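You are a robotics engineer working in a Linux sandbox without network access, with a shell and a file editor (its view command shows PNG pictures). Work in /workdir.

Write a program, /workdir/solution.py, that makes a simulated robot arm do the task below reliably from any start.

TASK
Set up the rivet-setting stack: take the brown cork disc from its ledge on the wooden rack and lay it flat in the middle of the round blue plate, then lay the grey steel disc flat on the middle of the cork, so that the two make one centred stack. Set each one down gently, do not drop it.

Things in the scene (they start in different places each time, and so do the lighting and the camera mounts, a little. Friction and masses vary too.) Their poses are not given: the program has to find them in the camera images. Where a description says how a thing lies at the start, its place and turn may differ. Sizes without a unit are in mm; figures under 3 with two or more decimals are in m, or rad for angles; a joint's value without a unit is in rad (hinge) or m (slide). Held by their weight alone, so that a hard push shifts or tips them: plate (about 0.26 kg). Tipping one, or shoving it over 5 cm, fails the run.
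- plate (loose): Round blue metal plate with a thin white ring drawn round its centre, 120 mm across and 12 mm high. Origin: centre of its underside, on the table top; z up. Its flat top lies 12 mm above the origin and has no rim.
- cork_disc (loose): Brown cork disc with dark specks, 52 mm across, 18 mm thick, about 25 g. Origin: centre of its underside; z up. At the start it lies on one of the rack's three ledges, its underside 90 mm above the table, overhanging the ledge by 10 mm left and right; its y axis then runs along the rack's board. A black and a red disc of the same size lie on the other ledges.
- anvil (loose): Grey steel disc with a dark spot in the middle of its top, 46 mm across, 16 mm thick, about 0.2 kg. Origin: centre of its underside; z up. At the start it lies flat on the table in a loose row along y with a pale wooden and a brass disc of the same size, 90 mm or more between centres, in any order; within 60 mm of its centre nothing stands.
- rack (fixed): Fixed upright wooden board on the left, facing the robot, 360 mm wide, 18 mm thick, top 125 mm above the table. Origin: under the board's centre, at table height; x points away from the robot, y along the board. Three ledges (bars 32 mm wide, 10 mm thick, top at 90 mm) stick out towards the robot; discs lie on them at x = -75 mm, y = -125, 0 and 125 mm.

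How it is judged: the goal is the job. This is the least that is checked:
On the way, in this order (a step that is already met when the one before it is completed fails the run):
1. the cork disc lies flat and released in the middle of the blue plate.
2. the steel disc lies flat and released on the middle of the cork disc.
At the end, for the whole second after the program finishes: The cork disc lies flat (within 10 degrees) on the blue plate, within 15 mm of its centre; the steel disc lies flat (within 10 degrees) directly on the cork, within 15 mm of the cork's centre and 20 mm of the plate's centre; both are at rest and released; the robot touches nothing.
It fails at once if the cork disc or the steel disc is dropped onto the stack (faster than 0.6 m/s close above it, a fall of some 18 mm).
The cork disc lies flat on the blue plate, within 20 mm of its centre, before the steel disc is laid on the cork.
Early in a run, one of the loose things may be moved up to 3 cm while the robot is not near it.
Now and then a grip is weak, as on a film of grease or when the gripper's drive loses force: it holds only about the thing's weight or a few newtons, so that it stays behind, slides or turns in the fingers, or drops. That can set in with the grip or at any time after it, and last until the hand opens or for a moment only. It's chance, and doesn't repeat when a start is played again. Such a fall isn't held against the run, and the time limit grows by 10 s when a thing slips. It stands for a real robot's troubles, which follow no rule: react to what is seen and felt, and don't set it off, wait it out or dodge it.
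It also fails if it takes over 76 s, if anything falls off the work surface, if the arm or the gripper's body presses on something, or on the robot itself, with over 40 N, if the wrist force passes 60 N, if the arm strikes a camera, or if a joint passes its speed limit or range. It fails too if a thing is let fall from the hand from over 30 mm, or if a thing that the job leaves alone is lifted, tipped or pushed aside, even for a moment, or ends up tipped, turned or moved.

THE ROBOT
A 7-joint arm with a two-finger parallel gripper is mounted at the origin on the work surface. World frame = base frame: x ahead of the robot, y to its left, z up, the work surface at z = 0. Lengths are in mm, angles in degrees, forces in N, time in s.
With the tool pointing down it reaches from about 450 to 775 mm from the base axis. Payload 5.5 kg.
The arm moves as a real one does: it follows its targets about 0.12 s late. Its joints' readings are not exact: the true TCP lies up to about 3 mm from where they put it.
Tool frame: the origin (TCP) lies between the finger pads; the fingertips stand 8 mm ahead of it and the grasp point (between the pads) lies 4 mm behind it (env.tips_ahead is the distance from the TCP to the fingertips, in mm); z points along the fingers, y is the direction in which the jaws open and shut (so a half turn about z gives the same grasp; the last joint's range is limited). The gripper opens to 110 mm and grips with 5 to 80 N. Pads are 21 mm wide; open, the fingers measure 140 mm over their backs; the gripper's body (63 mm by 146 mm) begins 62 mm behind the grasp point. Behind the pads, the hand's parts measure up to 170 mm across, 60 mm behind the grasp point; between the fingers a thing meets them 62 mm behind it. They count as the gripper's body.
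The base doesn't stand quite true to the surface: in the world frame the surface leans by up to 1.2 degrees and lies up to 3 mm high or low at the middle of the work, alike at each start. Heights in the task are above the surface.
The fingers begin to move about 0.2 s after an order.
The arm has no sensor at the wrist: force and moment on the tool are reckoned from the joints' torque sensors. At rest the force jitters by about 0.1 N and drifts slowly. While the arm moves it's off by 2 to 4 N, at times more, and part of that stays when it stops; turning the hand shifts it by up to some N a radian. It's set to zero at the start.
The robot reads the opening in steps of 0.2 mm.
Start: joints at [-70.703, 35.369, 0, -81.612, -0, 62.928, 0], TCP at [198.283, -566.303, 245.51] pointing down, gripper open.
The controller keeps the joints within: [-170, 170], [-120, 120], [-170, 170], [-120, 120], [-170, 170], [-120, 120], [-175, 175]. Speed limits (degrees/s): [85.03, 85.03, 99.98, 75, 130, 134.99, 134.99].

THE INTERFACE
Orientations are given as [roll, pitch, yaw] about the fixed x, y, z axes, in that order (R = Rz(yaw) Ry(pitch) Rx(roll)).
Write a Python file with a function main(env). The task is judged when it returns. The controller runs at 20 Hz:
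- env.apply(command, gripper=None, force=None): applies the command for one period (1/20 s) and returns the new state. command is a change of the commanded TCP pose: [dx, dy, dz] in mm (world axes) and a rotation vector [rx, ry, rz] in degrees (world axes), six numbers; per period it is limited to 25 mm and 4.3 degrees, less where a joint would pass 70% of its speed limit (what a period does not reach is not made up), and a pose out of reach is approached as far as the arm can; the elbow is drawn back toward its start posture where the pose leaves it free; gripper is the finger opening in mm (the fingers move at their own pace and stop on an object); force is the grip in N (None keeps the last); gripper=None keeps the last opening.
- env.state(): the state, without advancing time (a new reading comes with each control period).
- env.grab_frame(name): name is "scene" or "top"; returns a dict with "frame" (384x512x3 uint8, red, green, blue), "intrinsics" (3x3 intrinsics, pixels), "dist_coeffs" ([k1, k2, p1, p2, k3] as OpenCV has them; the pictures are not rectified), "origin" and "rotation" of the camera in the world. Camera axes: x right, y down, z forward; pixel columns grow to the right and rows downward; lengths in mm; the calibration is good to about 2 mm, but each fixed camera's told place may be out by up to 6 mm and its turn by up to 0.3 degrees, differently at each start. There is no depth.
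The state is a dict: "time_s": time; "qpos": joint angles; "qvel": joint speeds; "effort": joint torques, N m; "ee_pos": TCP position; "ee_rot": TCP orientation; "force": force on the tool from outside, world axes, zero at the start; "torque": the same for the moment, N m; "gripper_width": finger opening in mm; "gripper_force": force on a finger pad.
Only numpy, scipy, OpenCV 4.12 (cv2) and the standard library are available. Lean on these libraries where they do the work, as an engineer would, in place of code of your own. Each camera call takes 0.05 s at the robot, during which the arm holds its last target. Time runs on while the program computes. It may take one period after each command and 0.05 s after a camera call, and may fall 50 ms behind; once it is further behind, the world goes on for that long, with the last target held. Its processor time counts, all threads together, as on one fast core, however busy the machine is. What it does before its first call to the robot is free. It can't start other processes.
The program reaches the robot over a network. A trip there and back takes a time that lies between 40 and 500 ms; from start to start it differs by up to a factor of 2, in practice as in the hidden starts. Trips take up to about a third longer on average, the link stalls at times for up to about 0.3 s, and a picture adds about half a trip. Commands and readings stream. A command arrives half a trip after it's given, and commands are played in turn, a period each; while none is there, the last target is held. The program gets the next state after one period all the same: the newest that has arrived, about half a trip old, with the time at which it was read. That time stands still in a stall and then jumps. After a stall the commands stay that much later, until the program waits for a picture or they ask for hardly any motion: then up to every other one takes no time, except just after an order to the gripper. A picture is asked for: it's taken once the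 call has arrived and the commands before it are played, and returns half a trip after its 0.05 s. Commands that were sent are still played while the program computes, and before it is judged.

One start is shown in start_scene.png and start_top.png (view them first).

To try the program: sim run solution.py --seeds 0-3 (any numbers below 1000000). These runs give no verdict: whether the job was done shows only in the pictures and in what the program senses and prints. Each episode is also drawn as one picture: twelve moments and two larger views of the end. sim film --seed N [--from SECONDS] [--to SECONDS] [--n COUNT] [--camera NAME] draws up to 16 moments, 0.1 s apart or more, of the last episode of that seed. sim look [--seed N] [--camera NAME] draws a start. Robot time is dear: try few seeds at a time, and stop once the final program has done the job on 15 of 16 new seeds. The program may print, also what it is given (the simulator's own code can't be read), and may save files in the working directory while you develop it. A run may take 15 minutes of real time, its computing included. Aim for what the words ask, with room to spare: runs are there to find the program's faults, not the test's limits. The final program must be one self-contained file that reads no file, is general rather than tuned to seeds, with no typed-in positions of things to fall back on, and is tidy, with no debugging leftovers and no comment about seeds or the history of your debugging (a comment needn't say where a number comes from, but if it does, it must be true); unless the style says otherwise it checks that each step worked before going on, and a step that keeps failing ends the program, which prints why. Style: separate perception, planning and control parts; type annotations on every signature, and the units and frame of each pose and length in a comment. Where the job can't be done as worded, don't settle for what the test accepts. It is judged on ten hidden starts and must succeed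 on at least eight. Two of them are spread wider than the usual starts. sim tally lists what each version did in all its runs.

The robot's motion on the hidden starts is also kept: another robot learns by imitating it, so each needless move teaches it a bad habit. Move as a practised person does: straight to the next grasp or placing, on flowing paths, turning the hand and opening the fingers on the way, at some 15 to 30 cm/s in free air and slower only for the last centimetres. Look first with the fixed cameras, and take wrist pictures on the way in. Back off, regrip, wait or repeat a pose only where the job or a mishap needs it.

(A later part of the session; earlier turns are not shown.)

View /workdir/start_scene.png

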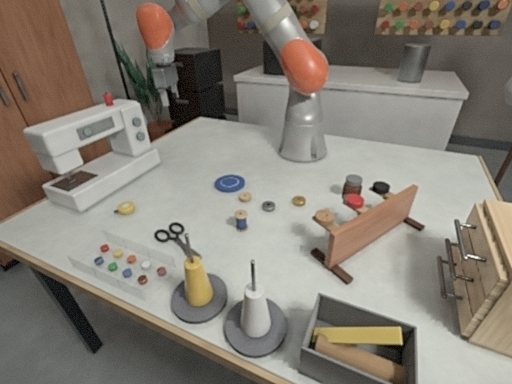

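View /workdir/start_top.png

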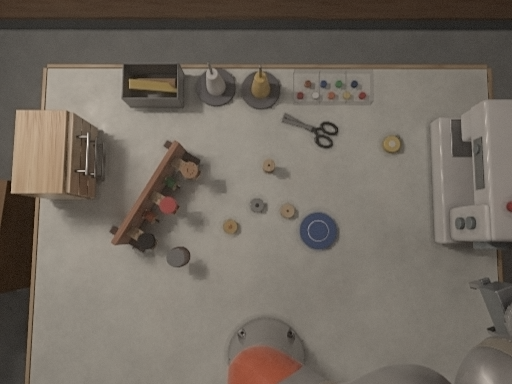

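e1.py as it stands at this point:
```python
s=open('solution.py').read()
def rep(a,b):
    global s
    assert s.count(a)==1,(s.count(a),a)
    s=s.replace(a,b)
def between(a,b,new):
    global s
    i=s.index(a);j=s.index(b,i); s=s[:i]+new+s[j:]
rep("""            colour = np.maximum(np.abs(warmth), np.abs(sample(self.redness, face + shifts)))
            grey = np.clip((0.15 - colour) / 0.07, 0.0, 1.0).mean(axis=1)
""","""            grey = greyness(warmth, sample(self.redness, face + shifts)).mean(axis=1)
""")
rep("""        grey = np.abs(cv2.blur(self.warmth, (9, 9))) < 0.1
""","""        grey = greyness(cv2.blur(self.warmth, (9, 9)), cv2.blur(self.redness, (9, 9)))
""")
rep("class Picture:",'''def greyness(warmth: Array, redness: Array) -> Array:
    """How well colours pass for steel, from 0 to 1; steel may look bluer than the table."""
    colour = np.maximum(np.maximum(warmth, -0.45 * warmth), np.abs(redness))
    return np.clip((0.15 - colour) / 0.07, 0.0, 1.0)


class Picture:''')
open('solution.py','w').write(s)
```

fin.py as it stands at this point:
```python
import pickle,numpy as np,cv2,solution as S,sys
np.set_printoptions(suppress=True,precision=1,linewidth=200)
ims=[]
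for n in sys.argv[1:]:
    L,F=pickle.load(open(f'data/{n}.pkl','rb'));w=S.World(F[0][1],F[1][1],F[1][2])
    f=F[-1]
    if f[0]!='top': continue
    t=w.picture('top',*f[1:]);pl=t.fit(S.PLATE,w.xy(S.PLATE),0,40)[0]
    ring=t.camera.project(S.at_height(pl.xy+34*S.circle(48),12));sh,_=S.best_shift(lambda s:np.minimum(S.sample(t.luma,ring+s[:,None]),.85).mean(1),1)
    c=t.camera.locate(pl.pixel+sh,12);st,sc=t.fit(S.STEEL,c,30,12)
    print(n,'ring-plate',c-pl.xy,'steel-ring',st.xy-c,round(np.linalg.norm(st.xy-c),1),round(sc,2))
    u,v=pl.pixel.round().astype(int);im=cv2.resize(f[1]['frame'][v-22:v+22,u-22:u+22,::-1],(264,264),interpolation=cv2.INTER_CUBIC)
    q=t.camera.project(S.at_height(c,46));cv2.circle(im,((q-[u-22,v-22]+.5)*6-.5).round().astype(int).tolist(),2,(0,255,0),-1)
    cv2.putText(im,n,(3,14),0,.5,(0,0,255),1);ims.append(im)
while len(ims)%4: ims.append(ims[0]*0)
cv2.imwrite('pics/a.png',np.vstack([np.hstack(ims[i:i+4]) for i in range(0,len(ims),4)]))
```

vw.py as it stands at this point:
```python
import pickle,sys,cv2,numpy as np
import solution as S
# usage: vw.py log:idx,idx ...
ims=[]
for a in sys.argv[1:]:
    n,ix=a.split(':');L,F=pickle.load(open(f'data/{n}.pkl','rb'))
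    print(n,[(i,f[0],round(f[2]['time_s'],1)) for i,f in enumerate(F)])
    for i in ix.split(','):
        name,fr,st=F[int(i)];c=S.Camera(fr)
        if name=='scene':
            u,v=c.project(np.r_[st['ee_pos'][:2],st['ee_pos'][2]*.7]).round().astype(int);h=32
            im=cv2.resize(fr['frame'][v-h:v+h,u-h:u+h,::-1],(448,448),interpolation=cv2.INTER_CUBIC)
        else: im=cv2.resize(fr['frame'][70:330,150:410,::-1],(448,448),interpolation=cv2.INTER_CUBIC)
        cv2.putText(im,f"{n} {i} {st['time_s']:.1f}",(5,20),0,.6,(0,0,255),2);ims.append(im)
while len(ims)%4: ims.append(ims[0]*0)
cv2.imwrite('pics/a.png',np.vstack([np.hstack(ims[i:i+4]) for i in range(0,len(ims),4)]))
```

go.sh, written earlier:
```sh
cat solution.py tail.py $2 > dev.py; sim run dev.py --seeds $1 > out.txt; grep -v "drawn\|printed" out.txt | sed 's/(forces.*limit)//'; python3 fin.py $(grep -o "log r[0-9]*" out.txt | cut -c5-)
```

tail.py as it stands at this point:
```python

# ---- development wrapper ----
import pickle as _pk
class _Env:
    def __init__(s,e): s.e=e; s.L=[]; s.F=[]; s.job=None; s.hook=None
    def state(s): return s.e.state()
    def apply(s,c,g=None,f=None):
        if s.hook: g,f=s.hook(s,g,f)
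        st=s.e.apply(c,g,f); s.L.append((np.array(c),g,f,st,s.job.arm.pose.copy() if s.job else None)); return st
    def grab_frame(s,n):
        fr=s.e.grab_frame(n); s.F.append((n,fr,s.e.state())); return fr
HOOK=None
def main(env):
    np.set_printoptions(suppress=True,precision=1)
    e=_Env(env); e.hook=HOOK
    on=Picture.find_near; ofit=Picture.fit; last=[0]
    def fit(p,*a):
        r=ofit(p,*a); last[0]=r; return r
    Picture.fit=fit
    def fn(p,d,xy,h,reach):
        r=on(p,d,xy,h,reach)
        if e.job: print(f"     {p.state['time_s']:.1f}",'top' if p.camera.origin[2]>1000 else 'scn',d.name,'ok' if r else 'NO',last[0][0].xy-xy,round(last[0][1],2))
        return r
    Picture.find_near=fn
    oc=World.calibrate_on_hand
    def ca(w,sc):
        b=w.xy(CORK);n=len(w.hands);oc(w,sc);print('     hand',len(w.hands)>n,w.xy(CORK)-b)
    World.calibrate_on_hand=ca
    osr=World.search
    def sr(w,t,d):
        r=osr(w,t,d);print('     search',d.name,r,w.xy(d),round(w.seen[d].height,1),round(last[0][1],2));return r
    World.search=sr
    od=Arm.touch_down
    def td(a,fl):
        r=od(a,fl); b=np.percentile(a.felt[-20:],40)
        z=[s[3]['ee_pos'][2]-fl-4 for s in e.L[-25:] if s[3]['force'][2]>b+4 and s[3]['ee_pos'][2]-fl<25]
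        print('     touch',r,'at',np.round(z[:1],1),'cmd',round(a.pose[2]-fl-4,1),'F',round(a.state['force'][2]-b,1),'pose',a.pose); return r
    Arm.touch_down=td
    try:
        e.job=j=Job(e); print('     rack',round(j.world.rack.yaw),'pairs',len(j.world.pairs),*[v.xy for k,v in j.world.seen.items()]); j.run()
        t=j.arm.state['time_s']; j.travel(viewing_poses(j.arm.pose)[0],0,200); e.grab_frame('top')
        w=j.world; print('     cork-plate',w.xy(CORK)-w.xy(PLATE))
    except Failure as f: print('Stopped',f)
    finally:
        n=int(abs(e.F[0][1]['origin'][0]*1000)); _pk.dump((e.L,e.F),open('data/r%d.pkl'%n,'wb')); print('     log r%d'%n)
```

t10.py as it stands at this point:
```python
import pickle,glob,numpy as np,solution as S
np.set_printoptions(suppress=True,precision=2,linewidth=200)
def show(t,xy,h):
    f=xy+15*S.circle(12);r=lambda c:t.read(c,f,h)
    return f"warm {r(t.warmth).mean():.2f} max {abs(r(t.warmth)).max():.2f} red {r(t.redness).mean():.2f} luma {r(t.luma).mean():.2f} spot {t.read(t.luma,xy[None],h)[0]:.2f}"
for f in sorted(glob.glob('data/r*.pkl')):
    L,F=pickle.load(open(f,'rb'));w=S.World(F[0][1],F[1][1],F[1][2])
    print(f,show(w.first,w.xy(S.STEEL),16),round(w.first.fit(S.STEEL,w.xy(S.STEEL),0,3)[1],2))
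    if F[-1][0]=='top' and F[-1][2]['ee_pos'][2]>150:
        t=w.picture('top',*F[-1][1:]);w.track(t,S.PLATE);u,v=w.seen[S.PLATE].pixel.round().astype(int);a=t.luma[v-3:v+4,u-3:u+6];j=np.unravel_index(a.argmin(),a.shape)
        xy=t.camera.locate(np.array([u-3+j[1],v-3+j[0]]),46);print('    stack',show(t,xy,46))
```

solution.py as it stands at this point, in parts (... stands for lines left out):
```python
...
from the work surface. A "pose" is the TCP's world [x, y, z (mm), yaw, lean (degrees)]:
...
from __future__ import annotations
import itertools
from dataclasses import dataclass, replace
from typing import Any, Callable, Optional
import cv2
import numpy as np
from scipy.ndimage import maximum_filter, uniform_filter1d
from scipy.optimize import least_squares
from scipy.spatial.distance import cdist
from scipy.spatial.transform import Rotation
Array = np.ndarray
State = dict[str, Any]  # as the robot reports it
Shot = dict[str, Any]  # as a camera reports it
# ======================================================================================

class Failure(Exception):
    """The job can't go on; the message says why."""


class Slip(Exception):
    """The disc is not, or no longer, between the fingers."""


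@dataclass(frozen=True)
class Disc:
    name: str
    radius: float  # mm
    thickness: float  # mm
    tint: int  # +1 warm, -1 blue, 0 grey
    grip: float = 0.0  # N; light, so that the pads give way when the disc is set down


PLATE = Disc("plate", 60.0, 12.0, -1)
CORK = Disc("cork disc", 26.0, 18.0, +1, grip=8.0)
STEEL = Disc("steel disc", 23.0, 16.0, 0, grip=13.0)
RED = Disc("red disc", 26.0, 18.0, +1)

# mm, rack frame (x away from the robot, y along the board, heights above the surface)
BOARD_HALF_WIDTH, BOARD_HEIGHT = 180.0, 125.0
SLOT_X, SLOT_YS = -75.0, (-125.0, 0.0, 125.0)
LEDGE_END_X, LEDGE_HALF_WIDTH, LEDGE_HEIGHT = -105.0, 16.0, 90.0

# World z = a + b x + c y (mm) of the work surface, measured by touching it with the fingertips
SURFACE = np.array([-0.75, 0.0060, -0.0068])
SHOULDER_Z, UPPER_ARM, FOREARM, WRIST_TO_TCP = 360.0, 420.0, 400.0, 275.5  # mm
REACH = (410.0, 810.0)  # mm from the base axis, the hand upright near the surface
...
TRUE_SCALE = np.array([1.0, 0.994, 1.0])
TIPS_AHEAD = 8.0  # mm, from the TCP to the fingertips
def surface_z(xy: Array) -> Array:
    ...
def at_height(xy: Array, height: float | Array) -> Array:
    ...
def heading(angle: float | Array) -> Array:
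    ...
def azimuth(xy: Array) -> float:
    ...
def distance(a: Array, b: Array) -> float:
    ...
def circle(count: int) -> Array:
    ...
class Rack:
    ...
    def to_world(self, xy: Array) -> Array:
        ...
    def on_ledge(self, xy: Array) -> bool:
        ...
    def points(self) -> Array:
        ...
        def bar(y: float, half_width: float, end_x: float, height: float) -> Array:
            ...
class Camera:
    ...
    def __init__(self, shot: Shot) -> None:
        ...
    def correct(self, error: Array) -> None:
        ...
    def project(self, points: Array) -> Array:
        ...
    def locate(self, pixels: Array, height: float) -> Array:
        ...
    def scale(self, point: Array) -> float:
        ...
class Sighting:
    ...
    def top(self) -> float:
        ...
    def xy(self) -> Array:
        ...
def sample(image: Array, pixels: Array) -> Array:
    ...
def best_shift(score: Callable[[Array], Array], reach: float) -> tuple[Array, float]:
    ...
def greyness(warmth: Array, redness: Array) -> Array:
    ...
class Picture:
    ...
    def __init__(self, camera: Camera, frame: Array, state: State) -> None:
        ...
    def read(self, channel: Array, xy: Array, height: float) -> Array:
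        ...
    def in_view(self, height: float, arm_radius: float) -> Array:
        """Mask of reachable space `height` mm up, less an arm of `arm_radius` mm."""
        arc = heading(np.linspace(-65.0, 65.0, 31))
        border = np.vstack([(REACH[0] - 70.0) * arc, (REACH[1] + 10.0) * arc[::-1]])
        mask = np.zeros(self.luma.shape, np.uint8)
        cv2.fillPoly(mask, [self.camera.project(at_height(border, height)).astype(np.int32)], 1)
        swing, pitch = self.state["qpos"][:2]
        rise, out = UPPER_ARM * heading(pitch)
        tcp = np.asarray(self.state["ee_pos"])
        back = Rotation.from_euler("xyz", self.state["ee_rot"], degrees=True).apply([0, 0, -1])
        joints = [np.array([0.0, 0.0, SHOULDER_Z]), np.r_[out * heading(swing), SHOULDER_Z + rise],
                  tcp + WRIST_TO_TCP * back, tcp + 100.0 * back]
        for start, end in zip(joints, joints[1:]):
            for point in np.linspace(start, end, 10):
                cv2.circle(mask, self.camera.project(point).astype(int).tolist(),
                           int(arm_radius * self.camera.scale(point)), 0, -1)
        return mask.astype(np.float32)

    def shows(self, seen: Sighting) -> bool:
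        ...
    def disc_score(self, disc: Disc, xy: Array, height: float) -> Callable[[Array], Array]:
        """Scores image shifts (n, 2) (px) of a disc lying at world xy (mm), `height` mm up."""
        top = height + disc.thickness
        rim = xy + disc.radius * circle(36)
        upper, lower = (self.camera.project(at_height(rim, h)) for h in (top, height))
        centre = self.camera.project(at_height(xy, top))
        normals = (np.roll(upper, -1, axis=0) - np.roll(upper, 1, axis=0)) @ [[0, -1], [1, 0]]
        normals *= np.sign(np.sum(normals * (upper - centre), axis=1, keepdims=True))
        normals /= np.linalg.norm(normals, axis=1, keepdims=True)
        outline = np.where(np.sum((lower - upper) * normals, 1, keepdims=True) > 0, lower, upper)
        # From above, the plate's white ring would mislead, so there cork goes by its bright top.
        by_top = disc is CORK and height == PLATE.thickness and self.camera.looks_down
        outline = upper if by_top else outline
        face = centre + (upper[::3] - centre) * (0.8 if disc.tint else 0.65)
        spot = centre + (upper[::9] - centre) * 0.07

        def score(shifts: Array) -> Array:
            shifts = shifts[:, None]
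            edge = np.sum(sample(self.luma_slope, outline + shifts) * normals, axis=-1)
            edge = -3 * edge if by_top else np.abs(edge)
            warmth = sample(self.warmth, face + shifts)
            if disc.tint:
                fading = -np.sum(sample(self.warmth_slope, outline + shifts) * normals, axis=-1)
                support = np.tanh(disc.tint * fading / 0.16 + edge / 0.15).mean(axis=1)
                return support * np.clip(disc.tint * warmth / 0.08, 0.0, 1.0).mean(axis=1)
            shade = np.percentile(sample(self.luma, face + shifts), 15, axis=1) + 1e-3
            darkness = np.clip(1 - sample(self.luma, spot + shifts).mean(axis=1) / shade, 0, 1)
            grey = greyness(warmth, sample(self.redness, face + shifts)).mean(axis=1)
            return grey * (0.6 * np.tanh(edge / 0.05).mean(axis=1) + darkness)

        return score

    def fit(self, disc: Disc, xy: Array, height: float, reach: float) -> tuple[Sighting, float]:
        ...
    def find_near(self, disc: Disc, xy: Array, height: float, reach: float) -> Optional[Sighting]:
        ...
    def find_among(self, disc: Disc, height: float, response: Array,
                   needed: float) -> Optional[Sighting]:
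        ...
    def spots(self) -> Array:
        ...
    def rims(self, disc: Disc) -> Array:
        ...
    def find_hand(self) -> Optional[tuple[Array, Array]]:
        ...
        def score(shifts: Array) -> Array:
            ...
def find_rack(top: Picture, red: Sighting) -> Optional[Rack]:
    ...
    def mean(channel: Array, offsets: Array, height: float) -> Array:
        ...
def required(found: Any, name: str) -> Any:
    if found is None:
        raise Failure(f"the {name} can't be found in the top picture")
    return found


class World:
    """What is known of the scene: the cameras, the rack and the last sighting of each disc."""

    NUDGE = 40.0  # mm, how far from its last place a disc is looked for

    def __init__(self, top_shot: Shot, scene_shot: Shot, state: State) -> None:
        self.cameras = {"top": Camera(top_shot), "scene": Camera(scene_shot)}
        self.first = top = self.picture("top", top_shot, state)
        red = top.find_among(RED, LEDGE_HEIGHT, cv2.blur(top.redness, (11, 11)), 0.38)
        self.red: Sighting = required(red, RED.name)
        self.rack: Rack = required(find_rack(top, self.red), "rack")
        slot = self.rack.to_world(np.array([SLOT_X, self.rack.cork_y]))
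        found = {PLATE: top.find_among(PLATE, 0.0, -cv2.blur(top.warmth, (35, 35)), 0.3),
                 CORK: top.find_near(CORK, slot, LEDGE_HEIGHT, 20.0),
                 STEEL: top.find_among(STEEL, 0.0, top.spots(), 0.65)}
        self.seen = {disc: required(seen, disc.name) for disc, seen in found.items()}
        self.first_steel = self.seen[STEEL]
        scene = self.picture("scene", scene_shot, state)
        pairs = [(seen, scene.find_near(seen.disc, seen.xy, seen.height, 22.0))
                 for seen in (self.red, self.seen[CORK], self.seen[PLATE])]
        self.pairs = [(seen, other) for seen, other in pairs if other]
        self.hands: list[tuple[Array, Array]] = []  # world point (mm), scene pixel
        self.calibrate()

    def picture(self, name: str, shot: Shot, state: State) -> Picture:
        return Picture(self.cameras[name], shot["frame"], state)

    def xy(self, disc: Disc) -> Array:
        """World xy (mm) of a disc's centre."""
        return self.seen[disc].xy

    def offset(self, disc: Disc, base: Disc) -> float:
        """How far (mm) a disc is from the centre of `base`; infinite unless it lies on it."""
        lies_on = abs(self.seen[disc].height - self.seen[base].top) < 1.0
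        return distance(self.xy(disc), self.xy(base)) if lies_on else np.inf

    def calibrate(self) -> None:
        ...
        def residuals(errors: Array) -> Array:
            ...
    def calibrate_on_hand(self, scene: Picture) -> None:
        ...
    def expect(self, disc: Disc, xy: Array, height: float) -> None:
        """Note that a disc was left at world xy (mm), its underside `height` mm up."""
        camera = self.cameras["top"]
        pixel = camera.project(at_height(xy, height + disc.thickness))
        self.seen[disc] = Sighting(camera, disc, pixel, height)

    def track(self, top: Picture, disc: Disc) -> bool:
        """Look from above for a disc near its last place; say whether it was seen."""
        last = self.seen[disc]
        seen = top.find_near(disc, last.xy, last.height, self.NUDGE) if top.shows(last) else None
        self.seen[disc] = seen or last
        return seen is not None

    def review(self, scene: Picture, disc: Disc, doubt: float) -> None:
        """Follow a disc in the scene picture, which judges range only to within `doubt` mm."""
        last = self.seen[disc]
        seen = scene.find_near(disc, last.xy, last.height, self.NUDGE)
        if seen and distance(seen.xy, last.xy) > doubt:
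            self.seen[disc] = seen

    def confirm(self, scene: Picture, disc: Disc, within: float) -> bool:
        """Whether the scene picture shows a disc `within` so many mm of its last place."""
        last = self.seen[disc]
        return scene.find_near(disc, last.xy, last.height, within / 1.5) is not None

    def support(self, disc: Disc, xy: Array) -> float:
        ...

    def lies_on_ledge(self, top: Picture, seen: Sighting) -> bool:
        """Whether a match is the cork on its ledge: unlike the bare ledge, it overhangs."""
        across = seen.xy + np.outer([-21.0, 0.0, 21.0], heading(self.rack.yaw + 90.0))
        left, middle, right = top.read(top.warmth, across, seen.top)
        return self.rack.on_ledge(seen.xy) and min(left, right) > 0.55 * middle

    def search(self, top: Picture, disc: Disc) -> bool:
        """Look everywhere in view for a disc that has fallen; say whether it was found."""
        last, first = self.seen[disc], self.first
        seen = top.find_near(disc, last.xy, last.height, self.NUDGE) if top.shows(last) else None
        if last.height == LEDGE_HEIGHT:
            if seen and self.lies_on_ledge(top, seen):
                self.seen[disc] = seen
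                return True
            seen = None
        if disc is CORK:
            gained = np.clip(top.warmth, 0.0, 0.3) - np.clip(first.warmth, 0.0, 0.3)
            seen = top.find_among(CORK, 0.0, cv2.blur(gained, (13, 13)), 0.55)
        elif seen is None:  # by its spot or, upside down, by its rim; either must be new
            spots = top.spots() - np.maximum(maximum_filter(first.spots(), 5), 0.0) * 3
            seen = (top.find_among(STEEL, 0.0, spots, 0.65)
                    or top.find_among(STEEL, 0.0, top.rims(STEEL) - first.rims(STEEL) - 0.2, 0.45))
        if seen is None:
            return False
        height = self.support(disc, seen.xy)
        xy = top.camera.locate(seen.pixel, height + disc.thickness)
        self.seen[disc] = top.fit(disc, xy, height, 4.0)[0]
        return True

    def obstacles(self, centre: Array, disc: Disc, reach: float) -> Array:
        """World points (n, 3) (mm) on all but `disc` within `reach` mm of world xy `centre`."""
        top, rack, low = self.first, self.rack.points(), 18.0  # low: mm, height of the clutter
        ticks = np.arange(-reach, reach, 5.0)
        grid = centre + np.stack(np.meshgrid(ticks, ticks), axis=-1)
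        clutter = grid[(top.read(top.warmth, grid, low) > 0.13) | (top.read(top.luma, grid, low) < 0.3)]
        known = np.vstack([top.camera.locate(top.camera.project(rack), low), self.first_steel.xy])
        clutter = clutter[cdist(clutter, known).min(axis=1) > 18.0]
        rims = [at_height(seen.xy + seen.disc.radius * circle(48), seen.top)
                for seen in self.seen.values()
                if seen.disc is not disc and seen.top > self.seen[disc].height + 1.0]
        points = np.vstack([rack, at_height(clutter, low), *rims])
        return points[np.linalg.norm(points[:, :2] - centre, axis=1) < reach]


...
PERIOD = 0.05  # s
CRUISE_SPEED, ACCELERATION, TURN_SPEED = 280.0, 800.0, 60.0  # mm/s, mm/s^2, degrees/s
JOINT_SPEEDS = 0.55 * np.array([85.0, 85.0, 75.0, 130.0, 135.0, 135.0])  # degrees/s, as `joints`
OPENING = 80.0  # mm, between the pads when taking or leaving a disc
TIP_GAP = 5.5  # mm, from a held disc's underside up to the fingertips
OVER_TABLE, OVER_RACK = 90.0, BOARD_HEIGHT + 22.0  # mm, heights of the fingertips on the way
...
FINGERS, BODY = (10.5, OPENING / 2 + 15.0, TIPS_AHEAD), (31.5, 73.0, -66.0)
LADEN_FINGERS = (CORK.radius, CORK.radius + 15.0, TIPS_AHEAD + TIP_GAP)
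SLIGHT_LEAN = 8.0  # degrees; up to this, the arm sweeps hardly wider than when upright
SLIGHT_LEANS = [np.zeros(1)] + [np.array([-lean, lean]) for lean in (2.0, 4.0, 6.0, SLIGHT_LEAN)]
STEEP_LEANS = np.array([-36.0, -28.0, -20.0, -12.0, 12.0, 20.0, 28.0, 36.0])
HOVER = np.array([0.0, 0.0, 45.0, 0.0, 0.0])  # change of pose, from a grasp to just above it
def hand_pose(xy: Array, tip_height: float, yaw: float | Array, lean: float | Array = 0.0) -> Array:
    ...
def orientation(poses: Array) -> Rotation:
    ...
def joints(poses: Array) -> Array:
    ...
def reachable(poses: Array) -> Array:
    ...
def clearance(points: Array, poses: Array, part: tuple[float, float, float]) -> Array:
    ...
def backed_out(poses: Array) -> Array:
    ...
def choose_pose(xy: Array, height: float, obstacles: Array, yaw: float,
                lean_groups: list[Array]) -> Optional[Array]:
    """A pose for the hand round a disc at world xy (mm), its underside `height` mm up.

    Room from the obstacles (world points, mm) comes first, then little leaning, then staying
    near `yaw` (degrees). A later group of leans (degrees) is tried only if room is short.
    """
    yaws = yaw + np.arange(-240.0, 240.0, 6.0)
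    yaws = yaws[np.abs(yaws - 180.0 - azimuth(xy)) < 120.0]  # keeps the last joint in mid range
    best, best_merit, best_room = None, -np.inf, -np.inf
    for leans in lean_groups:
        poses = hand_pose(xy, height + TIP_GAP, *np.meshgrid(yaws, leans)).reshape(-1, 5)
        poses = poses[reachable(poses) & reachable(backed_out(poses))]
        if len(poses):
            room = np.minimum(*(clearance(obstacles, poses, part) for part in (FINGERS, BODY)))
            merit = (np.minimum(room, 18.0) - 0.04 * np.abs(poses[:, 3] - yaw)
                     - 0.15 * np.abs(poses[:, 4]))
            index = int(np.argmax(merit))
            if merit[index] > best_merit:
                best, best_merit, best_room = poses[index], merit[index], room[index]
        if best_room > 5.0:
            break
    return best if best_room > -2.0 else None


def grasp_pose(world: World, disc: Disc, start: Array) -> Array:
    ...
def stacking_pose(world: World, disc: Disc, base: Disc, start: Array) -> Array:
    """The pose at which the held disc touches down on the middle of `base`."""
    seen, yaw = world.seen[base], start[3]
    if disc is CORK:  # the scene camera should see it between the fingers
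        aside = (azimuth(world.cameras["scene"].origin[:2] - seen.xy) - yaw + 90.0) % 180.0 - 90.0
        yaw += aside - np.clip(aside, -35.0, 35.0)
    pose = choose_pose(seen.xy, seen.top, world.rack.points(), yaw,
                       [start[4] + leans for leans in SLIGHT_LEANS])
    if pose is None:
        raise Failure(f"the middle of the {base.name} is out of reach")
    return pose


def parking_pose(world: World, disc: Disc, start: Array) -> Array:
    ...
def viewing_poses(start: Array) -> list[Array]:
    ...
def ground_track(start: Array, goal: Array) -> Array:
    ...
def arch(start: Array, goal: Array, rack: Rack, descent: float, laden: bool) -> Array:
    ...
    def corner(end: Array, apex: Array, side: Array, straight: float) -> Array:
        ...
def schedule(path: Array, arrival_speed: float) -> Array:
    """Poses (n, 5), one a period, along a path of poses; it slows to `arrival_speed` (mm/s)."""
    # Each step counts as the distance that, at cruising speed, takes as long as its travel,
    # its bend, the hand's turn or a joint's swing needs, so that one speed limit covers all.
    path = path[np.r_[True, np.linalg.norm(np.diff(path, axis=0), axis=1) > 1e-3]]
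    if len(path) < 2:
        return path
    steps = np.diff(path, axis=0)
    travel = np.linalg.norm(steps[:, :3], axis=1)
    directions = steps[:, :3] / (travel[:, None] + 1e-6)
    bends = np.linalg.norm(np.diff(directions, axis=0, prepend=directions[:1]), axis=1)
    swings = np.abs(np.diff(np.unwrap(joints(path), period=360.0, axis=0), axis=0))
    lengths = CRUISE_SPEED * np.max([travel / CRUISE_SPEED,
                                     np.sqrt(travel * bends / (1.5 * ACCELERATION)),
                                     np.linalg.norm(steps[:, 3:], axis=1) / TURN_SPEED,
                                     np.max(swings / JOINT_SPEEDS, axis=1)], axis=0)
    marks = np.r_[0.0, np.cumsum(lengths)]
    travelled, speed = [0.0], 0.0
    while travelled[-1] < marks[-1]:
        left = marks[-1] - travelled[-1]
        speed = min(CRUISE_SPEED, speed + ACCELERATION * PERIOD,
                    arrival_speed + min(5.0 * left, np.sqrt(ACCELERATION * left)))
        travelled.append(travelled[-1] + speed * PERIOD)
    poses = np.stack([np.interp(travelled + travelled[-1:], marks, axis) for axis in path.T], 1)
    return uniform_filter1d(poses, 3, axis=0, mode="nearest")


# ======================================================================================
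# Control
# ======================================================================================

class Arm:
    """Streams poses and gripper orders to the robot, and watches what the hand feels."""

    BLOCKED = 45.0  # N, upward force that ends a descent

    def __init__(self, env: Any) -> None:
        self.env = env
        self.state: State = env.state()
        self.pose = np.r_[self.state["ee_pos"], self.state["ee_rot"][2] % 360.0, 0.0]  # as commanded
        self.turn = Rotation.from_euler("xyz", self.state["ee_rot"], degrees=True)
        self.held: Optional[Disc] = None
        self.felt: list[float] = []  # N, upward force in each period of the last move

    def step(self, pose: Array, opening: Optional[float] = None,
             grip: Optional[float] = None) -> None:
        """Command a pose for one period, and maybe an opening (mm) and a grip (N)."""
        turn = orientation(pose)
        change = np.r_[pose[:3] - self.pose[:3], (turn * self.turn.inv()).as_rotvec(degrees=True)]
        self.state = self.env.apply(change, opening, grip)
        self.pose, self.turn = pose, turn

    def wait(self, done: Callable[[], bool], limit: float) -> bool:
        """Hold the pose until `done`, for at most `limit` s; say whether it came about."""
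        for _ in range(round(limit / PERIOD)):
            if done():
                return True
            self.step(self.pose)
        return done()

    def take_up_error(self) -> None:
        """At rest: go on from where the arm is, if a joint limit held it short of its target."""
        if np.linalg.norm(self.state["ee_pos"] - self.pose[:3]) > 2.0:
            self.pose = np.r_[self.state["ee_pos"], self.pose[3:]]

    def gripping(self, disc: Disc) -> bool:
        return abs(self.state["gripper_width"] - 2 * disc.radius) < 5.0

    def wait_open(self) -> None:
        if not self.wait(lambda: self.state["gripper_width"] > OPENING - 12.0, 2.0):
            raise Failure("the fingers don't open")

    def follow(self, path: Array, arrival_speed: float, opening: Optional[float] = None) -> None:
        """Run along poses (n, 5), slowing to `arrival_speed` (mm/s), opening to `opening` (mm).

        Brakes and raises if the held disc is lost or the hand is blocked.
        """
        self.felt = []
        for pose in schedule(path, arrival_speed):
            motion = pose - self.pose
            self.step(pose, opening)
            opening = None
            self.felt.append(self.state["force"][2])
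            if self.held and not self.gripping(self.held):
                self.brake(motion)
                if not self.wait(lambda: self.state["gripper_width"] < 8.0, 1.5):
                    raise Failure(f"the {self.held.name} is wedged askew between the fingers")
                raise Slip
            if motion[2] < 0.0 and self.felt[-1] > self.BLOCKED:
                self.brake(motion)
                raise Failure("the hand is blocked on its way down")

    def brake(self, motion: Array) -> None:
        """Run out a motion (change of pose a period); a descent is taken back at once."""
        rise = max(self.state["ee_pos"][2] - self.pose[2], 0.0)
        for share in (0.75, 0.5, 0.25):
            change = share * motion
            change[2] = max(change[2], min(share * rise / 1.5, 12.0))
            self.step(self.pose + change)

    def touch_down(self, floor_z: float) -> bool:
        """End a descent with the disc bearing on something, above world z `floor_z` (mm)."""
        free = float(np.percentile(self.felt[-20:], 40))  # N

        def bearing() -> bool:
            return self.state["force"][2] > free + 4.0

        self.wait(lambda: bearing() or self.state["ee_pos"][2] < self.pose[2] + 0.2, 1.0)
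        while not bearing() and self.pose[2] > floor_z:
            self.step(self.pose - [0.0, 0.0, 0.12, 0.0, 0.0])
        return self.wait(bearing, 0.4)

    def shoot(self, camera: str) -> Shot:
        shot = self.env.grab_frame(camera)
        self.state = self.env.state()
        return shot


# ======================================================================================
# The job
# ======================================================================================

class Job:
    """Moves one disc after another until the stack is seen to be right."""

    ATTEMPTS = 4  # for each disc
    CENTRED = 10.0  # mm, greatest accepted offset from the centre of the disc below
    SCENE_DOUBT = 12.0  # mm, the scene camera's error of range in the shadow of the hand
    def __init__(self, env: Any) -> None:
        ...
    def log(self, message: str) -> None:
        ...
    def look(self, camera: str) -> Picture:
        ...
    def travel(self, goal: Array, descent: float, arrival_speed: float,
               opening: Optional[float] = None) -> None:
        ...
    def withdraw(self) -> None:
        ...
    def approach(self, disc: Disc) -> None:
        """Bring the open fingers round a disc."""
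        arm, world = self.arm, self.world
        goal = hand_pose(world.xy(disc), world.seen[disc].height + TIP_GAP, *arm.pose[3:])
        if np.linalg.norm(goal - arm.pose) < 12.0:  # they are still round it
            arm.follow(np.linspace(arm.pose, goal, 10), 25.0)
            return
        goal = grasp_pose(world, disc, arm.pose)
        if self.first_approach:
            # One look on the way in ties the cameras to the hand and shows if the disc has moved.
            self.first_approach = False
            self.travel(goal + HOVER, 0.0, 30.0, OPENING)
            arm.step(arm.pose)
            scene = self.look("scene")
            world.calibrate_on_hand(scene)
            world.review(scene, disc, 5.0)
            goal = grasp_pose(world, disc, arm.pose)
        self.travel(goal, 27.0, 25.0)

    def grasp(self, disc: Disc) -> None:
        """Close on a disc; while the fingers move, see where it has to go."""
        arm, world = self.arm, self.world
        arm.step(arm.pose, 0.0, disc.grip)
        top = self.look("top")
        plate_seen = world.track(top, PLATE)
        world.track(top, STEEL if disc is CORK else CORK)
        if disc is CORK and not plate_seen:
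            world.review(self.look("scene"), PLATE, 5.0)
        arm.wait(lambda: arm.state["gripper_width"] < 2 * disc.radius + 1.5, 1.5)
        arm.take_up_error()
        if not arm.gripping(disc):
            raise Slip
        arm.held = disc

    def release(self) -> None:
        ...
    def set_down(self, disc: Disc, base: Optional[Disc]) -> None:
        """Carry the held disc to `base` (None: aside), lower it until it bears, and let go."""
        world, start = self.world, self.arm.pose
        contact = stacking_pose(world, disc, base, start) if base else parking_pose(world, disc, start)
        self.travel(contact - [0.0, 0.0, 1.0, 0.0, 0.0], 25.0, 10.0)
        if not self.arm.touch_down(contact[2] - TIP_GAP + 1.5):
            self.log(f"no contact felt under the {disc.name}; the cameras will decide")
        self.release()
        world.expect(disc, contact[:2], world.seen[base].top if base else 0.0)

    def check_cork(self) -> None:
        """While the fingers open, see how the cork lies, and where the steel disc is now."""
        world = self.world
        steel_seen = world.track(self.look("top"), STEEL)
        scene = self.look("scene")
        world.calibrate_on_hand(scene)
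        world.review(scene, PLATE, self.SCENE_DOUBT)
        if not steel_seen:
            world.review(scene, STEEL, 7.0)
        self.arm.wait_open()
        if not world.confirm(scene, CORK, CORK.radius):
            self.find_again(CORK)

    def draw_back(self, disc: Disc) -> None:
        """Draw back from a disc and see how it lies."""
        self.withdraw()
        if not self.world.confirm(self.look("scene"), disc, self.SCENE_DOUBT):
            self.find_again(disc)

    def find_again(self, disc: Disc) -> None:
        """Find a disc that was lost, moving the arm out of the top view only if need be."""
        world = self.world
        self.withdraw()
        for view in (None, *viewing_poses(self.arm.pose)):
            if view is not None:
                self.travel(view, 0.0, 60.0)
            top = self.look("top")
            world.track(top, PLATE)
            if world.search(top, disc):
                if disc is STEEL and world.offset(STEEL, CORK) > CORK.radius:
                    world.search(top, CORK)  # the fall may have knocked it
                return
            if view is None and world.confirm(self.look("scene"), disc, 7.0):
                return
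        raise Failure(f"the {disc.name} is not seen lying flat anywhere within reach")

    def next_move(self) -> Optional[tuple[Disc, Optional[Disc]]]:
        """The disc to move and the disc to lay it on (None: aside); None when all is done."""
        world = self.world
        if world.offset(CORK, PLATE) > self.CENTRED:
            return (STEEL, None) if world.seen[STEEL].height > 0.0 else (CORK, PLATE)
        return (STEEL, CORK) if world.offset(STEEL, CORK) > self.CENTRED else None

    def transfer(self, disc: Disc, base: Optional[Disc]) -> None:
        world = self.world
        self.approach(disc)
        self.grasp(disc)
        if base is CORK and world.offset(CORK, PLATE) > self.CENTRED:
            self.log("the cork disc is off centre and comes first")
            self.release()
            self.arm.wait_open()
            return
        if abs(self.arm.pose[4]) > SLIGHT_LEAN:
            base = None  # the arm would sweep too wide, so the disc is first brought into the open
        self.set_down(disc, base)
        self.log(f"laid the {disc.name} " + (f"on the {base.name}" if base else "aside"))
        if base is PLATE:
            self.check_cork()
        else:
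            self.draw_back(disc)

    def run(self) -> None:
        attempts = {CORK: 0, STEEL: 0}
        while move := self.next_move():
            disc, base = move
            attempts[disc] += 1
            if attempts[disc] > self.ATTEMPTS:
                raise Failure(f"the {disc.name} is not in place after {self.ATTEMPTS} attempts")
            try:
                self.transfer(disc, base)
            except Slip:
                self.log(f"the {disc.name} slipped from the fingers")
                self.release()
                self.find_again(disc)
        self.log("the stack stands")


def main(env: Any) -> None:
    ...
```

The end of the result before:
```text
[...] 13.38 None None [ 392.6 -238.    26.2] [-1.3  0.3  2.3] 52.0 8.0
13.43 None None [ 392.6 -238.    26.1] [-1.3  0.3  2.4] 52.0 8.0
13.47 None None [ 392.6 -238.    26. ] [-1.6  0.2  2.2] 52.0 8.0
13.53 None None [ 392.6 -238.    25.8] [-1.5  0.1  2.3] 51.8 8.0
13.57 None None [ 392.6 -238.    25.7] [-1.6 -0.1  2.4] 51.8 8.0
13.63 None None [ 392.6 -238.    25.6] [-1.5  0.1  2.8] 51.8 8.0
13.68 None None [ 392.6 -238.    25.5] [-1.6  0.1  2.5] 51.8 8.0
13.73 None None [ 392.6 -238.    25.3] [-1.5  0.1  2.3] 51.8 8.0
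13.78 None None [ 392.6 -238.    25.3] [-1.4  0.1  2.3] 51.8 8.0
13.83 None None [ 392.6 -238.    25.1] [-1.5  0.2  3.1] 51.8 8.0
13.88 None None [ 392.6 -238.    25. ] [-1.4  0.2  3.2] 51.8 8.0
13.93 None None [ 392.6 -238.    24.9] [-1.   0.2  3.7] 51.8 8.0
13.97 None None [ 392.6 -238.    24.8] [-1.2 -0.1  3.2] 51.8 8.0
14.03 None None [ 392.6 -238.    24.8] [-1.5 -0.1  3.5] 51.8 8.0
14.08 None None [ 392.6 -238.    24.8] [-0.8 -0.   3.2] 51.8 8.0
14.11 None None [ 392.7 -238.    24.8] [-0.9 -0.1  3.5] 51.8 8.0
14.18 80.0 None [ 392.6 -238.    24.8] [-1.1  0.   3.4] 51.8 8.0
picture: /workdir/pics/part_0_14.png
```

```bash
cd /workdir; cat ed.py - > e1.py <<'E'
rep("""        spot = centre + (upper[::9] - centre) * 0.07
""","""        spot = centre + (upper[::9] - centre) * 0.07
        rings = [centre + (upper - centre) * (RING_RADIUS + aside) / disc.radius
                 for aside in (-5.0, 0.0, 5.0)]
""")
rep("""                return support * np.clip(""","""                if disc is PLATE and self.camera.looks_down:
                    inner, line, outer = (sample(self.luma, ring + shifts) for ring in rings)
                    support += np.clip(line - np.maximum(inner, outer), 0.0, 0.15).mean(axis=1) * 3
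                return support * np.clip(""")
rep("""RED = Disc("red disc", 26.0, 18.0, +1)
""","""RED = Disc("red disc", 26.0, 18.0, +1)
RING_RADIUS = 34.0  # mm, of the white line on the plate
""")
rep("(REACH[1] + 10.0) * arc","(REACH[1] + 40.0) * arc")
between("    def review(","    def confirm(",'''    def review(self, scene: Picture, disc: Disc, doubt: float) -> bool:
        """Like `track`, in the scene picture, which judges range only to within `doubt` mm."""
        last = self.seen[disc]
        seen = scene.find_near(disc, last.xy, last.height, self.NUDGE)
        if seen and distance(seen.xy, last.xy) > doubt:
            self.seen[disc] = seen
        return seen is not None

''')
rep("""        if disc is CORK:
            gained""","""        if seen is None and disc is CORK:  # by warm colour where there was none
            gained""")
rep("world.review(scene, disc, 5.0)","world.review(scene, disc, self.DOUBT)")
rep('world.review(self.look("scene"), PLATE, 5.0)','world.review(self.look("scene"), PLATE, self.DOUBT)')
rep("    SCENE_DOUBT = 12.0  # mm, the scene camera's error of range in the shadow of the hand","    DOUBT, SHADED_DOUBT = 6.5, 12.0  # mm, the scene camera's error: in the open; under the hand")
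s=s.replace("self.SCENE_DOUBT","self.SHADED_DOUBT")
rep("""        if not steel_seen:
            world.review(scene, STEEL, 7.0)
""","""        steel_seen = steel_seen or world.review(scene, STEEL, self.DOUBT)
""")
rep("""            self.find_again(CORK)
""","""            self.find_again(CORK)
        if not steel_seen:
            self.find_again(STEEL)
""")
between("    def find_again(","    def next_move(",'''    def find_again(self, disc: Disc, left_behind: bool = False) -> None:
        """Find a disc that was lost, moving the arm out of the top view only if need be.

        `left_behind`: the hand lost it right where it took it, so it may still lie there.
        """
        world, found = self.world, False
        self.withdraw()
        for view in (None, *viewing_poses(self.arm.pose)):
            if view is not None:
                self.travel(view, 0.0, 60.0)
            top = self.look("top")
            world.track(top, PLATE)
            found = world.search(top, disc) or found
            if not found and left_behind and view is None:
                found = world.confirm(self.look("scene"), disc, self.DOUBT)
            # Steel that has come down beside the cork may have knocked it.
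            knocked = disc is STEEL and CORK.radius < distance(world.xy(STEEL), world.xy(CORK)) < 110.0
            if found and (not knocked or world.search(top, CORK)):
                return
        if not found:
            raise Failure(f"the {disc.name} is not seen lying flat anywhere within reach")

''')
rep("""                self.release()
                self.find_again(disc)
        self.log("the stack stands")""","""                self.release()
                self.find_again(disc, distance(slip.where, self.world.xy(disc)) < 25.0)
        self.log(f"the stack stands, {self.world.offset(STEEL, CORK):.0f} mm and "
                 f"{self.world.offset(CORK, PLATE):.0f} mm off centre")""".replace('''self.log(f"the stack stands, {self.world.offset(STEEL, CORK):.0f} mm and "
                 f"{self.world.offset(CORK, PLATE):.0f} mm off centre")''','self.log("the stack stands")'))
rep("            except Slip:","            except Slip as slip:")
rep('''    """The disc is not, or no longer, between the fingers."""
''','''    """The disc is not, or no longer, between the fingers."""

    def __init__(self, where: Array) -> None:
        super().__init__()
        self.where = where  # world position (mm) of the TCP when the loss was felt
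''')
rep("""                self.brake(motion)
                if not self.wait(""","""                slip = Slip(self.state["ee_pos"])
                self.brake(motion)
                if not self.wait(""")
rep("""between the fingers")
                raise Slip
""","""between the fingers")
                raise slip
""")
rep("            raise Slip\n",'            raise Slip(arm.state["ee_pos"])\n')
rep("np.minimum(room, 18.0) - 0.04 *","np.minimum(room, 16.0) - 0.07 *")
open('solution.py','w').write(s)
E
python3 e1.py; OMP_NUM_THREADS=1 python3 t3.py; python3 fin.py r412799 r389038 r392539 r388564 r401246 r415903 r393049 r378484 r391988 r418410; sh go.sh 10,14,17,18
```

```text
toSteel [ 610.5 -320.3   30.6  203.4    0. ] [517.8 130.7  19.  239.4  28. ] elbow -115.2 q6 23.5 q7 134.0 f 3.4 b 12.2 acc 1364 T 2.65
112 1 24 0.07437870900000032
r412799 ring-plate [0. 0.] steel-ring [ 5.2 -4.5] 6.9 1.2
r389038 ring-plate [ 1.3 -1.3] steel-ring [-2.7  5.2] 5.8 1.17
r392539 ring-plate [0. 0.] steel-ring [0.1 3.9] 3.9 1.27
r388564 ring-plate [-1.3  0. ] steel-ring [1.3 3.2] 3.4 1.24
r401246 ring-plate [ 0.  -0.7] steel-ring [1.9 6.4] 6.6 1.24
r415903 ring-plate [0.  0.7] steel-ring [-1.3 -1.3] 1.8 1.17
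r393049 ring-plate [ 0.7 -0. ] steel-ring [-4.5  5.9] 7.4 1.2
r378484 ring-plate [0.6 0. ] steel-ring [-2.5 -0. ] 2.5 1.2
r391988 ring-plate [-0.7  0. ] steel-ring [0.8 4.5] 4.6 1.25
r418410 ring-plate [0. 0.] steel-ring [-0.8  7.1] 7.2 1.11
seed 10: ran (21.78 s, 0.06 s of it while the program computed)
  peaks : {'wrist_N': 19.08, 'joint_speed': 0.54}
         rack 48 pairs 3 [ 525.7 -367.1] [689.3 124.5] [443.4 194.4]
         hand True [-1.8 -2.9]
         4.6 scn cork disc ok [1.2 1. ] 0.78
         5.8 top plate ok [ 0. -0.] 1.21
         touch True at [-0.3] cmd -1.0 F 7.5 pose [ 524.1 -370.4   29.4  228.     0. ]
      9.2 s  laid the cork disc on the plate
         9.4 top steel disc ok [-14.7  10.7] 0.89
         hand True [ 0.2 -0.2]
         9.7 scn plate ok [-0. -0.] 0.53
         9.7 scn cork disc ok [ 4.5 10.2] 0.41
         13.3 top plate ok [-0.   0.7] 1.16
         13.3 top cork disc ok [-0.8  4.6] 0.96
         touch True at [-0.3] cmd -1.0 F 18.5 pose [ 523.5 -366.    47.4  228.     0. ]
     16.9 s  laid the steel disc on the cork disc
         18.2 scn steel disc ok [ 0.3 -0.7] 0.59
     18.2 s  the stack stands
         cork-plate [-0.8  3.9]
         log r418410
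seed 14: ran (21.67 s, 0.07 s of it while the program computed)
  peaks : {'wrist_N': 22.63, 'joint_speed': 0.54}
         rack 63 pairs 3 [ 439.4 -402. ] [652.2 246.8] [477.5 168.4]
         hand True [ 3.6 -3.4]
         4.7 scn cork disc ok [0.6 2.2] 0.55
         5.6 top plate ok [ 0. -0.] 1.25
         touch True at [-0.4] cmd -1.0 F 8.8 pose [ 443.  -405.3   29.2  242.6    0. ]
      9.5 s  laid the cork disc on the plate
         9.7 top steel disc ok [-14.4   4.8] 1.14
         hand True [-1.  -0.6]
         10.0 scn plate ok [-0. -0.] 0.48
         10.0 scn cork disc ok [6.2 2. ] 0.53
         13.3 top plate ok [-1.3 -0. ] 1.05
         13.3 top cork disc ok [ 4.5 -1.3] 0.92
         touch True at [-0.3] cmd -1.0 F 21.3 pose [ 446.5 -407.3   47.2  242.6    0. ]
     17.1 s  laid the steel disc on the cork disc
         18.3 scn steel disc ok [ 3.  -2.5] 0.66
     18.3 s  the stack stands
         cork-plate [ 5.9 -1.3]
         log r412799
seed 17: ran (26.49 s, 0.15 s of it while the program computed)
  peaks : {'wrist_N': 29.69, 'joint_speed': 0.69}
         rack 26 pairs 3 [ 556.1 -313.7] [439.8 260.7] [494.4   2.6]
         hand True [ 0.2 -2.9]
         4.8 scn cork disc ok [1.8 1.5] 0.75
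         5.7 top plate ok [ 0.  -0.7] 1.17
         5.7 top steel disc ok [14.6 16.6] 0.88
         touch True at [-0.5] cmd -1.0 F 6.3 pose [ 556.4 -317.4   29.2  206.2    0. ]
      9.4 s  laid the cork disc on the plate
         9.8 top steel disc ok [ 0.7 -1.3] 0.9
         hand True [-0.4 -0.2]
         10.1 scn plate ok [1.3 0.1] 0.55
         10.1 scn cork disc ok [3.6 1. ] 0.64
         12.8 top plate ok [ 0. -0.] 1.03
         12.8 top cork disc ok [2.6 0.6] 0.83
         touch True at [-0.5] cmd -1.0 F 28.8 pose [443.8  -9.1  19.1 248.2  36. ]
     15.0 s  laid the steel disc aside
         16.5 scn steel disc NO [-20.   -3.4] 0.68
         16.8 top plate ok [ 0.7 -0. ] 1.05
         16.8 top steel disc ok [-0.7  3.2] 0.94
         search steel disc True [443.1  -5.8] 0.0 0.94
         18.9 top plate ok [ 0. -0.] 1.0
         18.9 top cork disc ok [ 1.3 -0. ] 0.86
         touch True at [-0.2] cmd -1.0 F 18.0 pose [ 559.9 -317.    47.3  248.2    0. ]
     21.6 s  laid the steel disc on the cork disc
         22.9 scn steel disc ok [-0.3  0.6] 0.85
     22.9 s  the stack stands
         cork-plate [3.2 0.7]
         log r419680
seed 18: ran (18.85 s, 0.07 s of it while the program computed)
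  peaks : {'wrist_N': 17.53, 'joint_speed': 0.55}
         rack 44 pairs 3 [ 589.9 -142.6] [704.1 157.3] [504.  179.3]
         hand True [-3.7 -3.8]
         5.0 scn cork disc ok [1.2 0.9] 0.76
         6.0 top plate ok [ 0. -0.] 1.29
         touch True at [4.1] cmd -1.0 F 5.8 pose [ 586.2 -146.7   28.3  223.7    0. ]
      8.4 s  laid the cork disc on the plate
         8.8 top steel disc ok [17.9 -2.1] 1.11
         hand True [1.6 0.3]
         9.1 scn plate ok [-1.6 -1.8] 0.69
         9.1 scn cork disc ok [9.4 8.4] 0.31
         11.7 top plate ok [1.3 0. ] 1.21
         11.7 top cork disc ok [-0.1  2.6] 0.95
     12.5 s  the steel disc slipped from the fingers
         12.8 top plate ok [-0.7 -0. ] 1.2
         search steel disc True [ 662.9 -244.6] 0.0 0.66
         15.5 top plate ok [-0.7 -0. ] 0.93
         15.5 top cork disc ok [ 0. -0.] 0.63
    Stopped the steel disc is wedged askew between the fingers
         log r402281
4 run
r418410 ring-plate [0. 0.] steel-ring [-1.5  6.5] 6.6 1.06
r412799 ring-plate [0. 0.] steel-ring [ 6.5 -5.1] 8.3 1.2
r419680 ring-plate [-0.7  0.7] steel-ring [ 1.3 -0.6] 1.4 0.9
r402281 ring-plate [ 0.7 -0.7] steel-ring [ -2.2 -18.1] 18.2 0.23
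```

```bash
cd /workdir; python3 vw.py r402281:0,6,7,8; cat > t11.py <<'E'
import pickle,glob,numpy as np,solution as S
np.set_printoptions(suppress=True,precision=1,linewidth=200)
L,F=pickle.load(open('data/r402281.pkl','rb'));w=S.World(F[0][1],F[1][1],F[1][2]);t=w.picture('top',*F[7][1:]);f=w.first
from scipy.ndimage import maximum_filter
a=t.find_among(S.STEEL,0,t.spots()-np.maximum(maximum_filter(f.spots(),5),0)*3,.65);b=t.find_among(S.STEEL,0,t.rims(S.STEEL)-f.rims(S.STEEL)-.2,.45)
for s in(a,b): print(s and (s.xy,t.fit(S.STEEL,s.xy,0,3)[1],f.fit(S.STEEL,s.xy,0,3)[1]))
E
python3 t11.py
```

View /workdir/pics/a.png

```text
r402281 [(0, 'top', 0.2), (1, 'scene', 0.5), (2, 'scene', 5.0), (3, 'top', 6.0), (4, 'top', 8.8), (5, 'scene', 9.1), (6, 'top', 11.7), (7, 'top', 12.8), (8, 'top', 15.5)]
(array([ 665.5, -240.8]), 0.6589014486627705, 0.382522899165219)
(array([ 490.4, -693. ]), 0.531903688302942, 0.31836127092939176)
```

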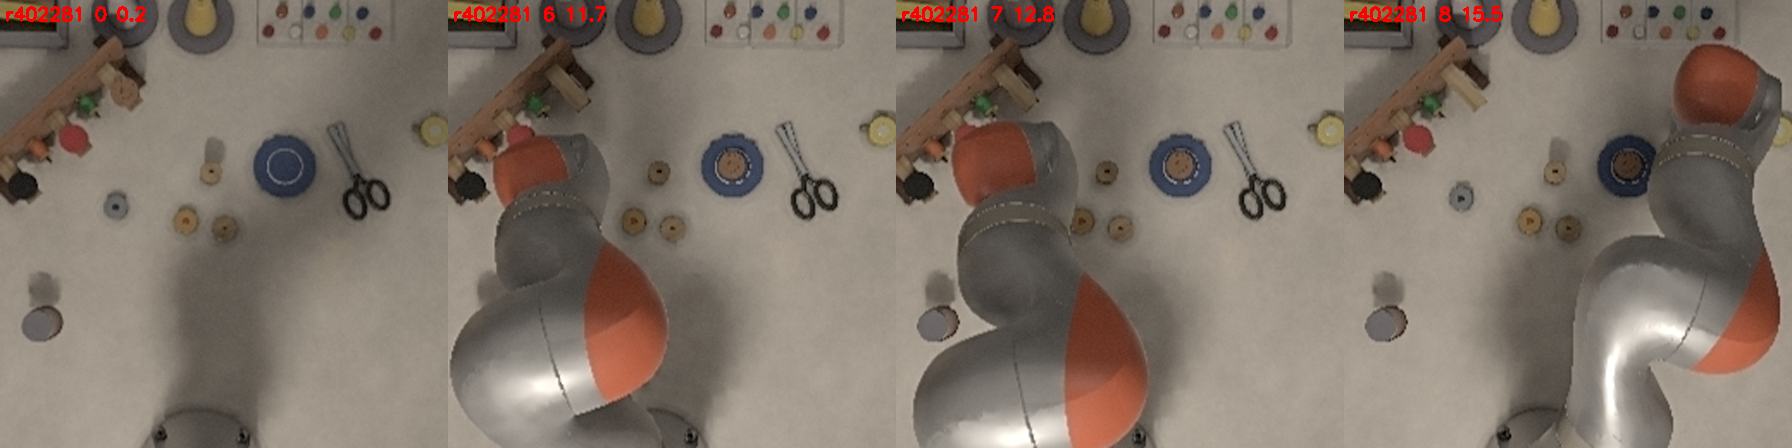

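```bash
cd /workdir; cat ed.py - > e1.py <<'E'
between("    def search(self","    def obstacles(",'''    def search(self, top: Picture, disc: Disc, lost_at: Array, last_try: bool) -> bool:
        """Look for a disc that fell near the world point `lost_at` (mm); say if it was found.

        The last try also looks far away, and for a steel disc that lies upside down.
        """
        last, first = self.seen[disc], self.first
        seen = top.find_near(disc, last.xy, last.height, self.NUDGE) if top.shows(last) else None
        if last.height == LEDGE_HEIGHT:
            if seen and self.lies_on_ledge(top, seen):
                self.seen[disc] = seen
                return True
            seen = None
        spot = at_height(lost_at[:2], 0.0)
        nearby = cv2.circle(np.zeros_like(top.luma), top.camera.project(spot).astype(int).tolist(),
                            int(self.ROLL * top.camera.scale(spot)), 1.0, -1)
        region = 1.0 if last_try else nearby
        # Only what was not there in the first picture counts.
        if seen is None and disc is CORK:
            gained = np.clip(top.warmth, 0.0, 0.3) - np.clip(first.warmth, 0.0, 0.3)
            seen = top.find_among(CORK, 0.0, region * cv2.blur(gained, (13, 13)), 0.55)
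        elif seen is None:
            gained = top.spots() - 3 * np.maximum(maximum_filter(first.spots(), 5), 0.0)
            seen = top.find_among(STEEL, 0.0, region * gained, 0.78)
            if seen is None and last_try:
                gained = top.rims(STEEL) - first.rims(STEEL) - 0.35
                seen = top.find_among(STEEL, 0.0, nearby * gained, 0.48)
        if seen is None:
            return False
        height = self.support(disc, seen.xy)
        xy = top.camera.locate(seen.pixel, height + disc.thickness)
        self.seen[disc] = top.fit(disc, xy, height, 4.0)[0]
        return True

''')
rep("""is looked for

    def __init__(self, top_shot""","""is looked for
    ROLL = 220.0  # mm, how far from where it fell a disc is looked for at first

    def __init__(self, top_shot""")
rep("top.spots(), 0.65)}","top.spots(), 0.7)}")
between("    def find_again(","    def next_move(",'''    def find_again(self, disc: Disc, slip: Optional[Slip] = None) -> None:
        """Find a disc that was lost, moving the arm out of the top view only if need be."""
        world, found = self.world, False
        lost_at = slip.where if slip else world.xy(disc)
        left_behind = slip is not None and distance(lost_at, world.xy(disc)) < 25.0
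        self.withdraw()
        views = [None, *viewing_poses(self.arm.pose)]
        for view in views:
            if view is not None:
                self.travel(view, 0.0, 60.0)
            top = self.look("top")
            world.track(top, PLATE)
            found = world.search(top, disc, lost_at, view is views[-1] and not found) or found
            if not found and left_behind and view is None:
                found = world.confirm(self.look("scene"), disc, self.DOUBT)
            # Steel that has come down beside the cork may have knocked it.
            gap = distance(world.xy(STEEL), world.xy(CORK))
            knocked = disc is STEEL and CORK.radius < gap < 110.0
            if found and (not knocked or world.search(top, CORK, world.xy(CORK), False)):
                return
        if not found:
            raise Failure(f"the {disc.name} is not seen lying flat anywhere within reach")

''')
rep("self.find_again(disc, distance(slip.where, self.world.xy(disc)) < 25.0)","self.find_again(disc, slip)")
rep("""    seen, yaw = world.seen[base], start[3]
""","""    xy, yaw = world.aim(base), start[3]
""")
rep('origin[:2] - seen.xy) - yaw','origin[:2] - xy) - yaw')
rep("choose_pose(seen.xy, seen.top, world.rack.points(), yaw,","choose_pose(xy, world.seen[base].top, world.rack.points(), yaw,")
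rep("""        self.seen[disc] = Sighting(camera, disc, pixel, height)
""","""        self.seen[disc] = Sighting(camera, disc, pixel, height)
        self.released_at[disc] = xy
""")
rep("        self.first_steel = self.seen[STEEL]\n","        self.first_steel = self.seen[STEEL]\n        self.released_at: dict[Disc, Array] = {}  # world xy, mm\n")
rep("    def offset(self",'''    def aim(self, base: Disc) -> Array:
        """World xy (mm) to bring the hand to for stacking on `base`.

        Unless it has moved since, that is where the hand let go of it: errors of the arm cancel.
        """
        seen = self.xy(base)
        released = self.released_at.get(base, seen)
        return released if distance(released, seen) < 8.0 else seen

    def offset(self''')
open('solution.py','w').write(s)
t=open('tail.py').read()
t=t.replace("def sr(w,t,d):","def sr(w,t,d,*a):").replace("osr(w,t,d)","osr(w,t,d,*a)")
open('tail.py','w').write(t)
E
python3 e1.py; cat > t11.py <<'E'
import pickle,glob,numpy as np,solution as S
np.set_printoptions(suppress=True,precision=1,linewidth=200)
# every logged top picture: search as if each disc had been lost somewhere unknown; list what is reported
for fn in sorted(glob.glob('data/r*.pkl')):
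    L,F=pickle.load(open(fn,'rb'));w=S.World(F[0][1],F[1][1],F[1][2]);s0=dict(w.seen);out=[]
    for f in F[2:]:
        if f[0]!='top': continue
        t=w.picture('top',*f[1:])
        for d in (S.CORK,S.STEEL):
            w.seen=dict(s0);w.expect(d,np.array([250.,0]),0)
            if w.search(t,d,np.array([560.,-150]),True): out.append(f"{d.name[0]}{f[2]['time_s']:.0f}{w.xy(d).round().astype(int)}")
    print(fn[5:12],'P',s0[S.PLATE].xy.round(),'S',s0[S.STEEL].xy.round(),*out)
E
OMP_NUM_THREADS=1 python3 t11.py; awk 'length>100' solution.py
```

```text
r378484 P [ 406. -120.] S [496. -17.] s9[519  -9] s17[ 403 -122]
r381637 P [ 526. -149.] S [530.  83.] c11[ 518 -165]
r382682 P [ 562. -341.] S [502. -58.] c12[ 553 -321]
r388564 P [ 361. -226.] S [494.  31.] s6[607   1] s9[605   1] c12[ 469 -157] s12[605   2] c19[ 367 -245] s25[ 367 -248]
r389038 P [ 563. -164.] S [556. 129.] c12[ 549 -185] s14[544 -45] s21[ 552 -187]
r391619 P [ 593. -318.] S [522.  55.] s6[ 735 -218] c12[ 615 -331]
r391988 P [ 557. -281.] S [395. 194.] s6[395 194] c14[ 544 -255] s21[ 546 -261]
r392539 P [ 541. -166.] S [504.  37.] c12[ 540 -133] c14[ 540 -133] s20[ 544 -134]
r393049 P [ 377. -418.] S [467. 136.] s10[477 167] c19[ 377 -413] s26[ 374 -422]
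r399210 P [ 522. -357.] S [422.  35.] c14[ 531 -341] c16[ 531 -340] c17[ 531 -340] c19[ 531 -340]
r401246 P [ 372. -245.] S [568. 148.] c8[497 -75] c17[ 392 -231] s24[ 393 -234]
r402281 P [ 590. -143.] S [504. 179.] c6[ 666 -433] s9[522 177] c12[ 590 -140] s12[ 551 -279] c13[ 590 -140] s16[521 179]
r406076 P [ 457. -250.] S [451.  45.] c10[ 434 -249]
r412799 P [ 439. -402.] S [477. 168.] s10[463 173] c13[ 444 -404] s20[ 445 -413]
r413603 P [ 379. -195.] S [483. -78.] s6[ 743 -238]
r415903 P [ 502. -125.] S [434.  64.] s12[448  43] c15[506 -96] c15[506 -96] s17[453  42] s20[449  44] c22[ 501 -124] s29[ 502 -128]
r418410 P [ 526. -367.] S [443. 194.] s9[429 205] c13[ 525 -363] s20[ 526 -366]
r418777 P [ 486. -321.] S [542. -74.] c12[ 473 -327]
r419680 P [ 556. -314.] S [494.   3.] s6[509  19] s10[510  18] c13[ 559 -313] c17[ 557 -312] s17[443  -3] c19[ 559 -313] s25[ 561 -322]
        clutter = grid[(top.read(top.warmth, grid, low) > 0.13) | (top.read(top.luma, grid, low) < 0.3)]
        self.pose = np.r_[self.state["ee_pos"], self.state["ee_rot"][2] % 360.0, 0.0]  # as commanded
        contact = stacking_pose(world, disc, base, start) if base else parking_pose(world, disc, start)
```

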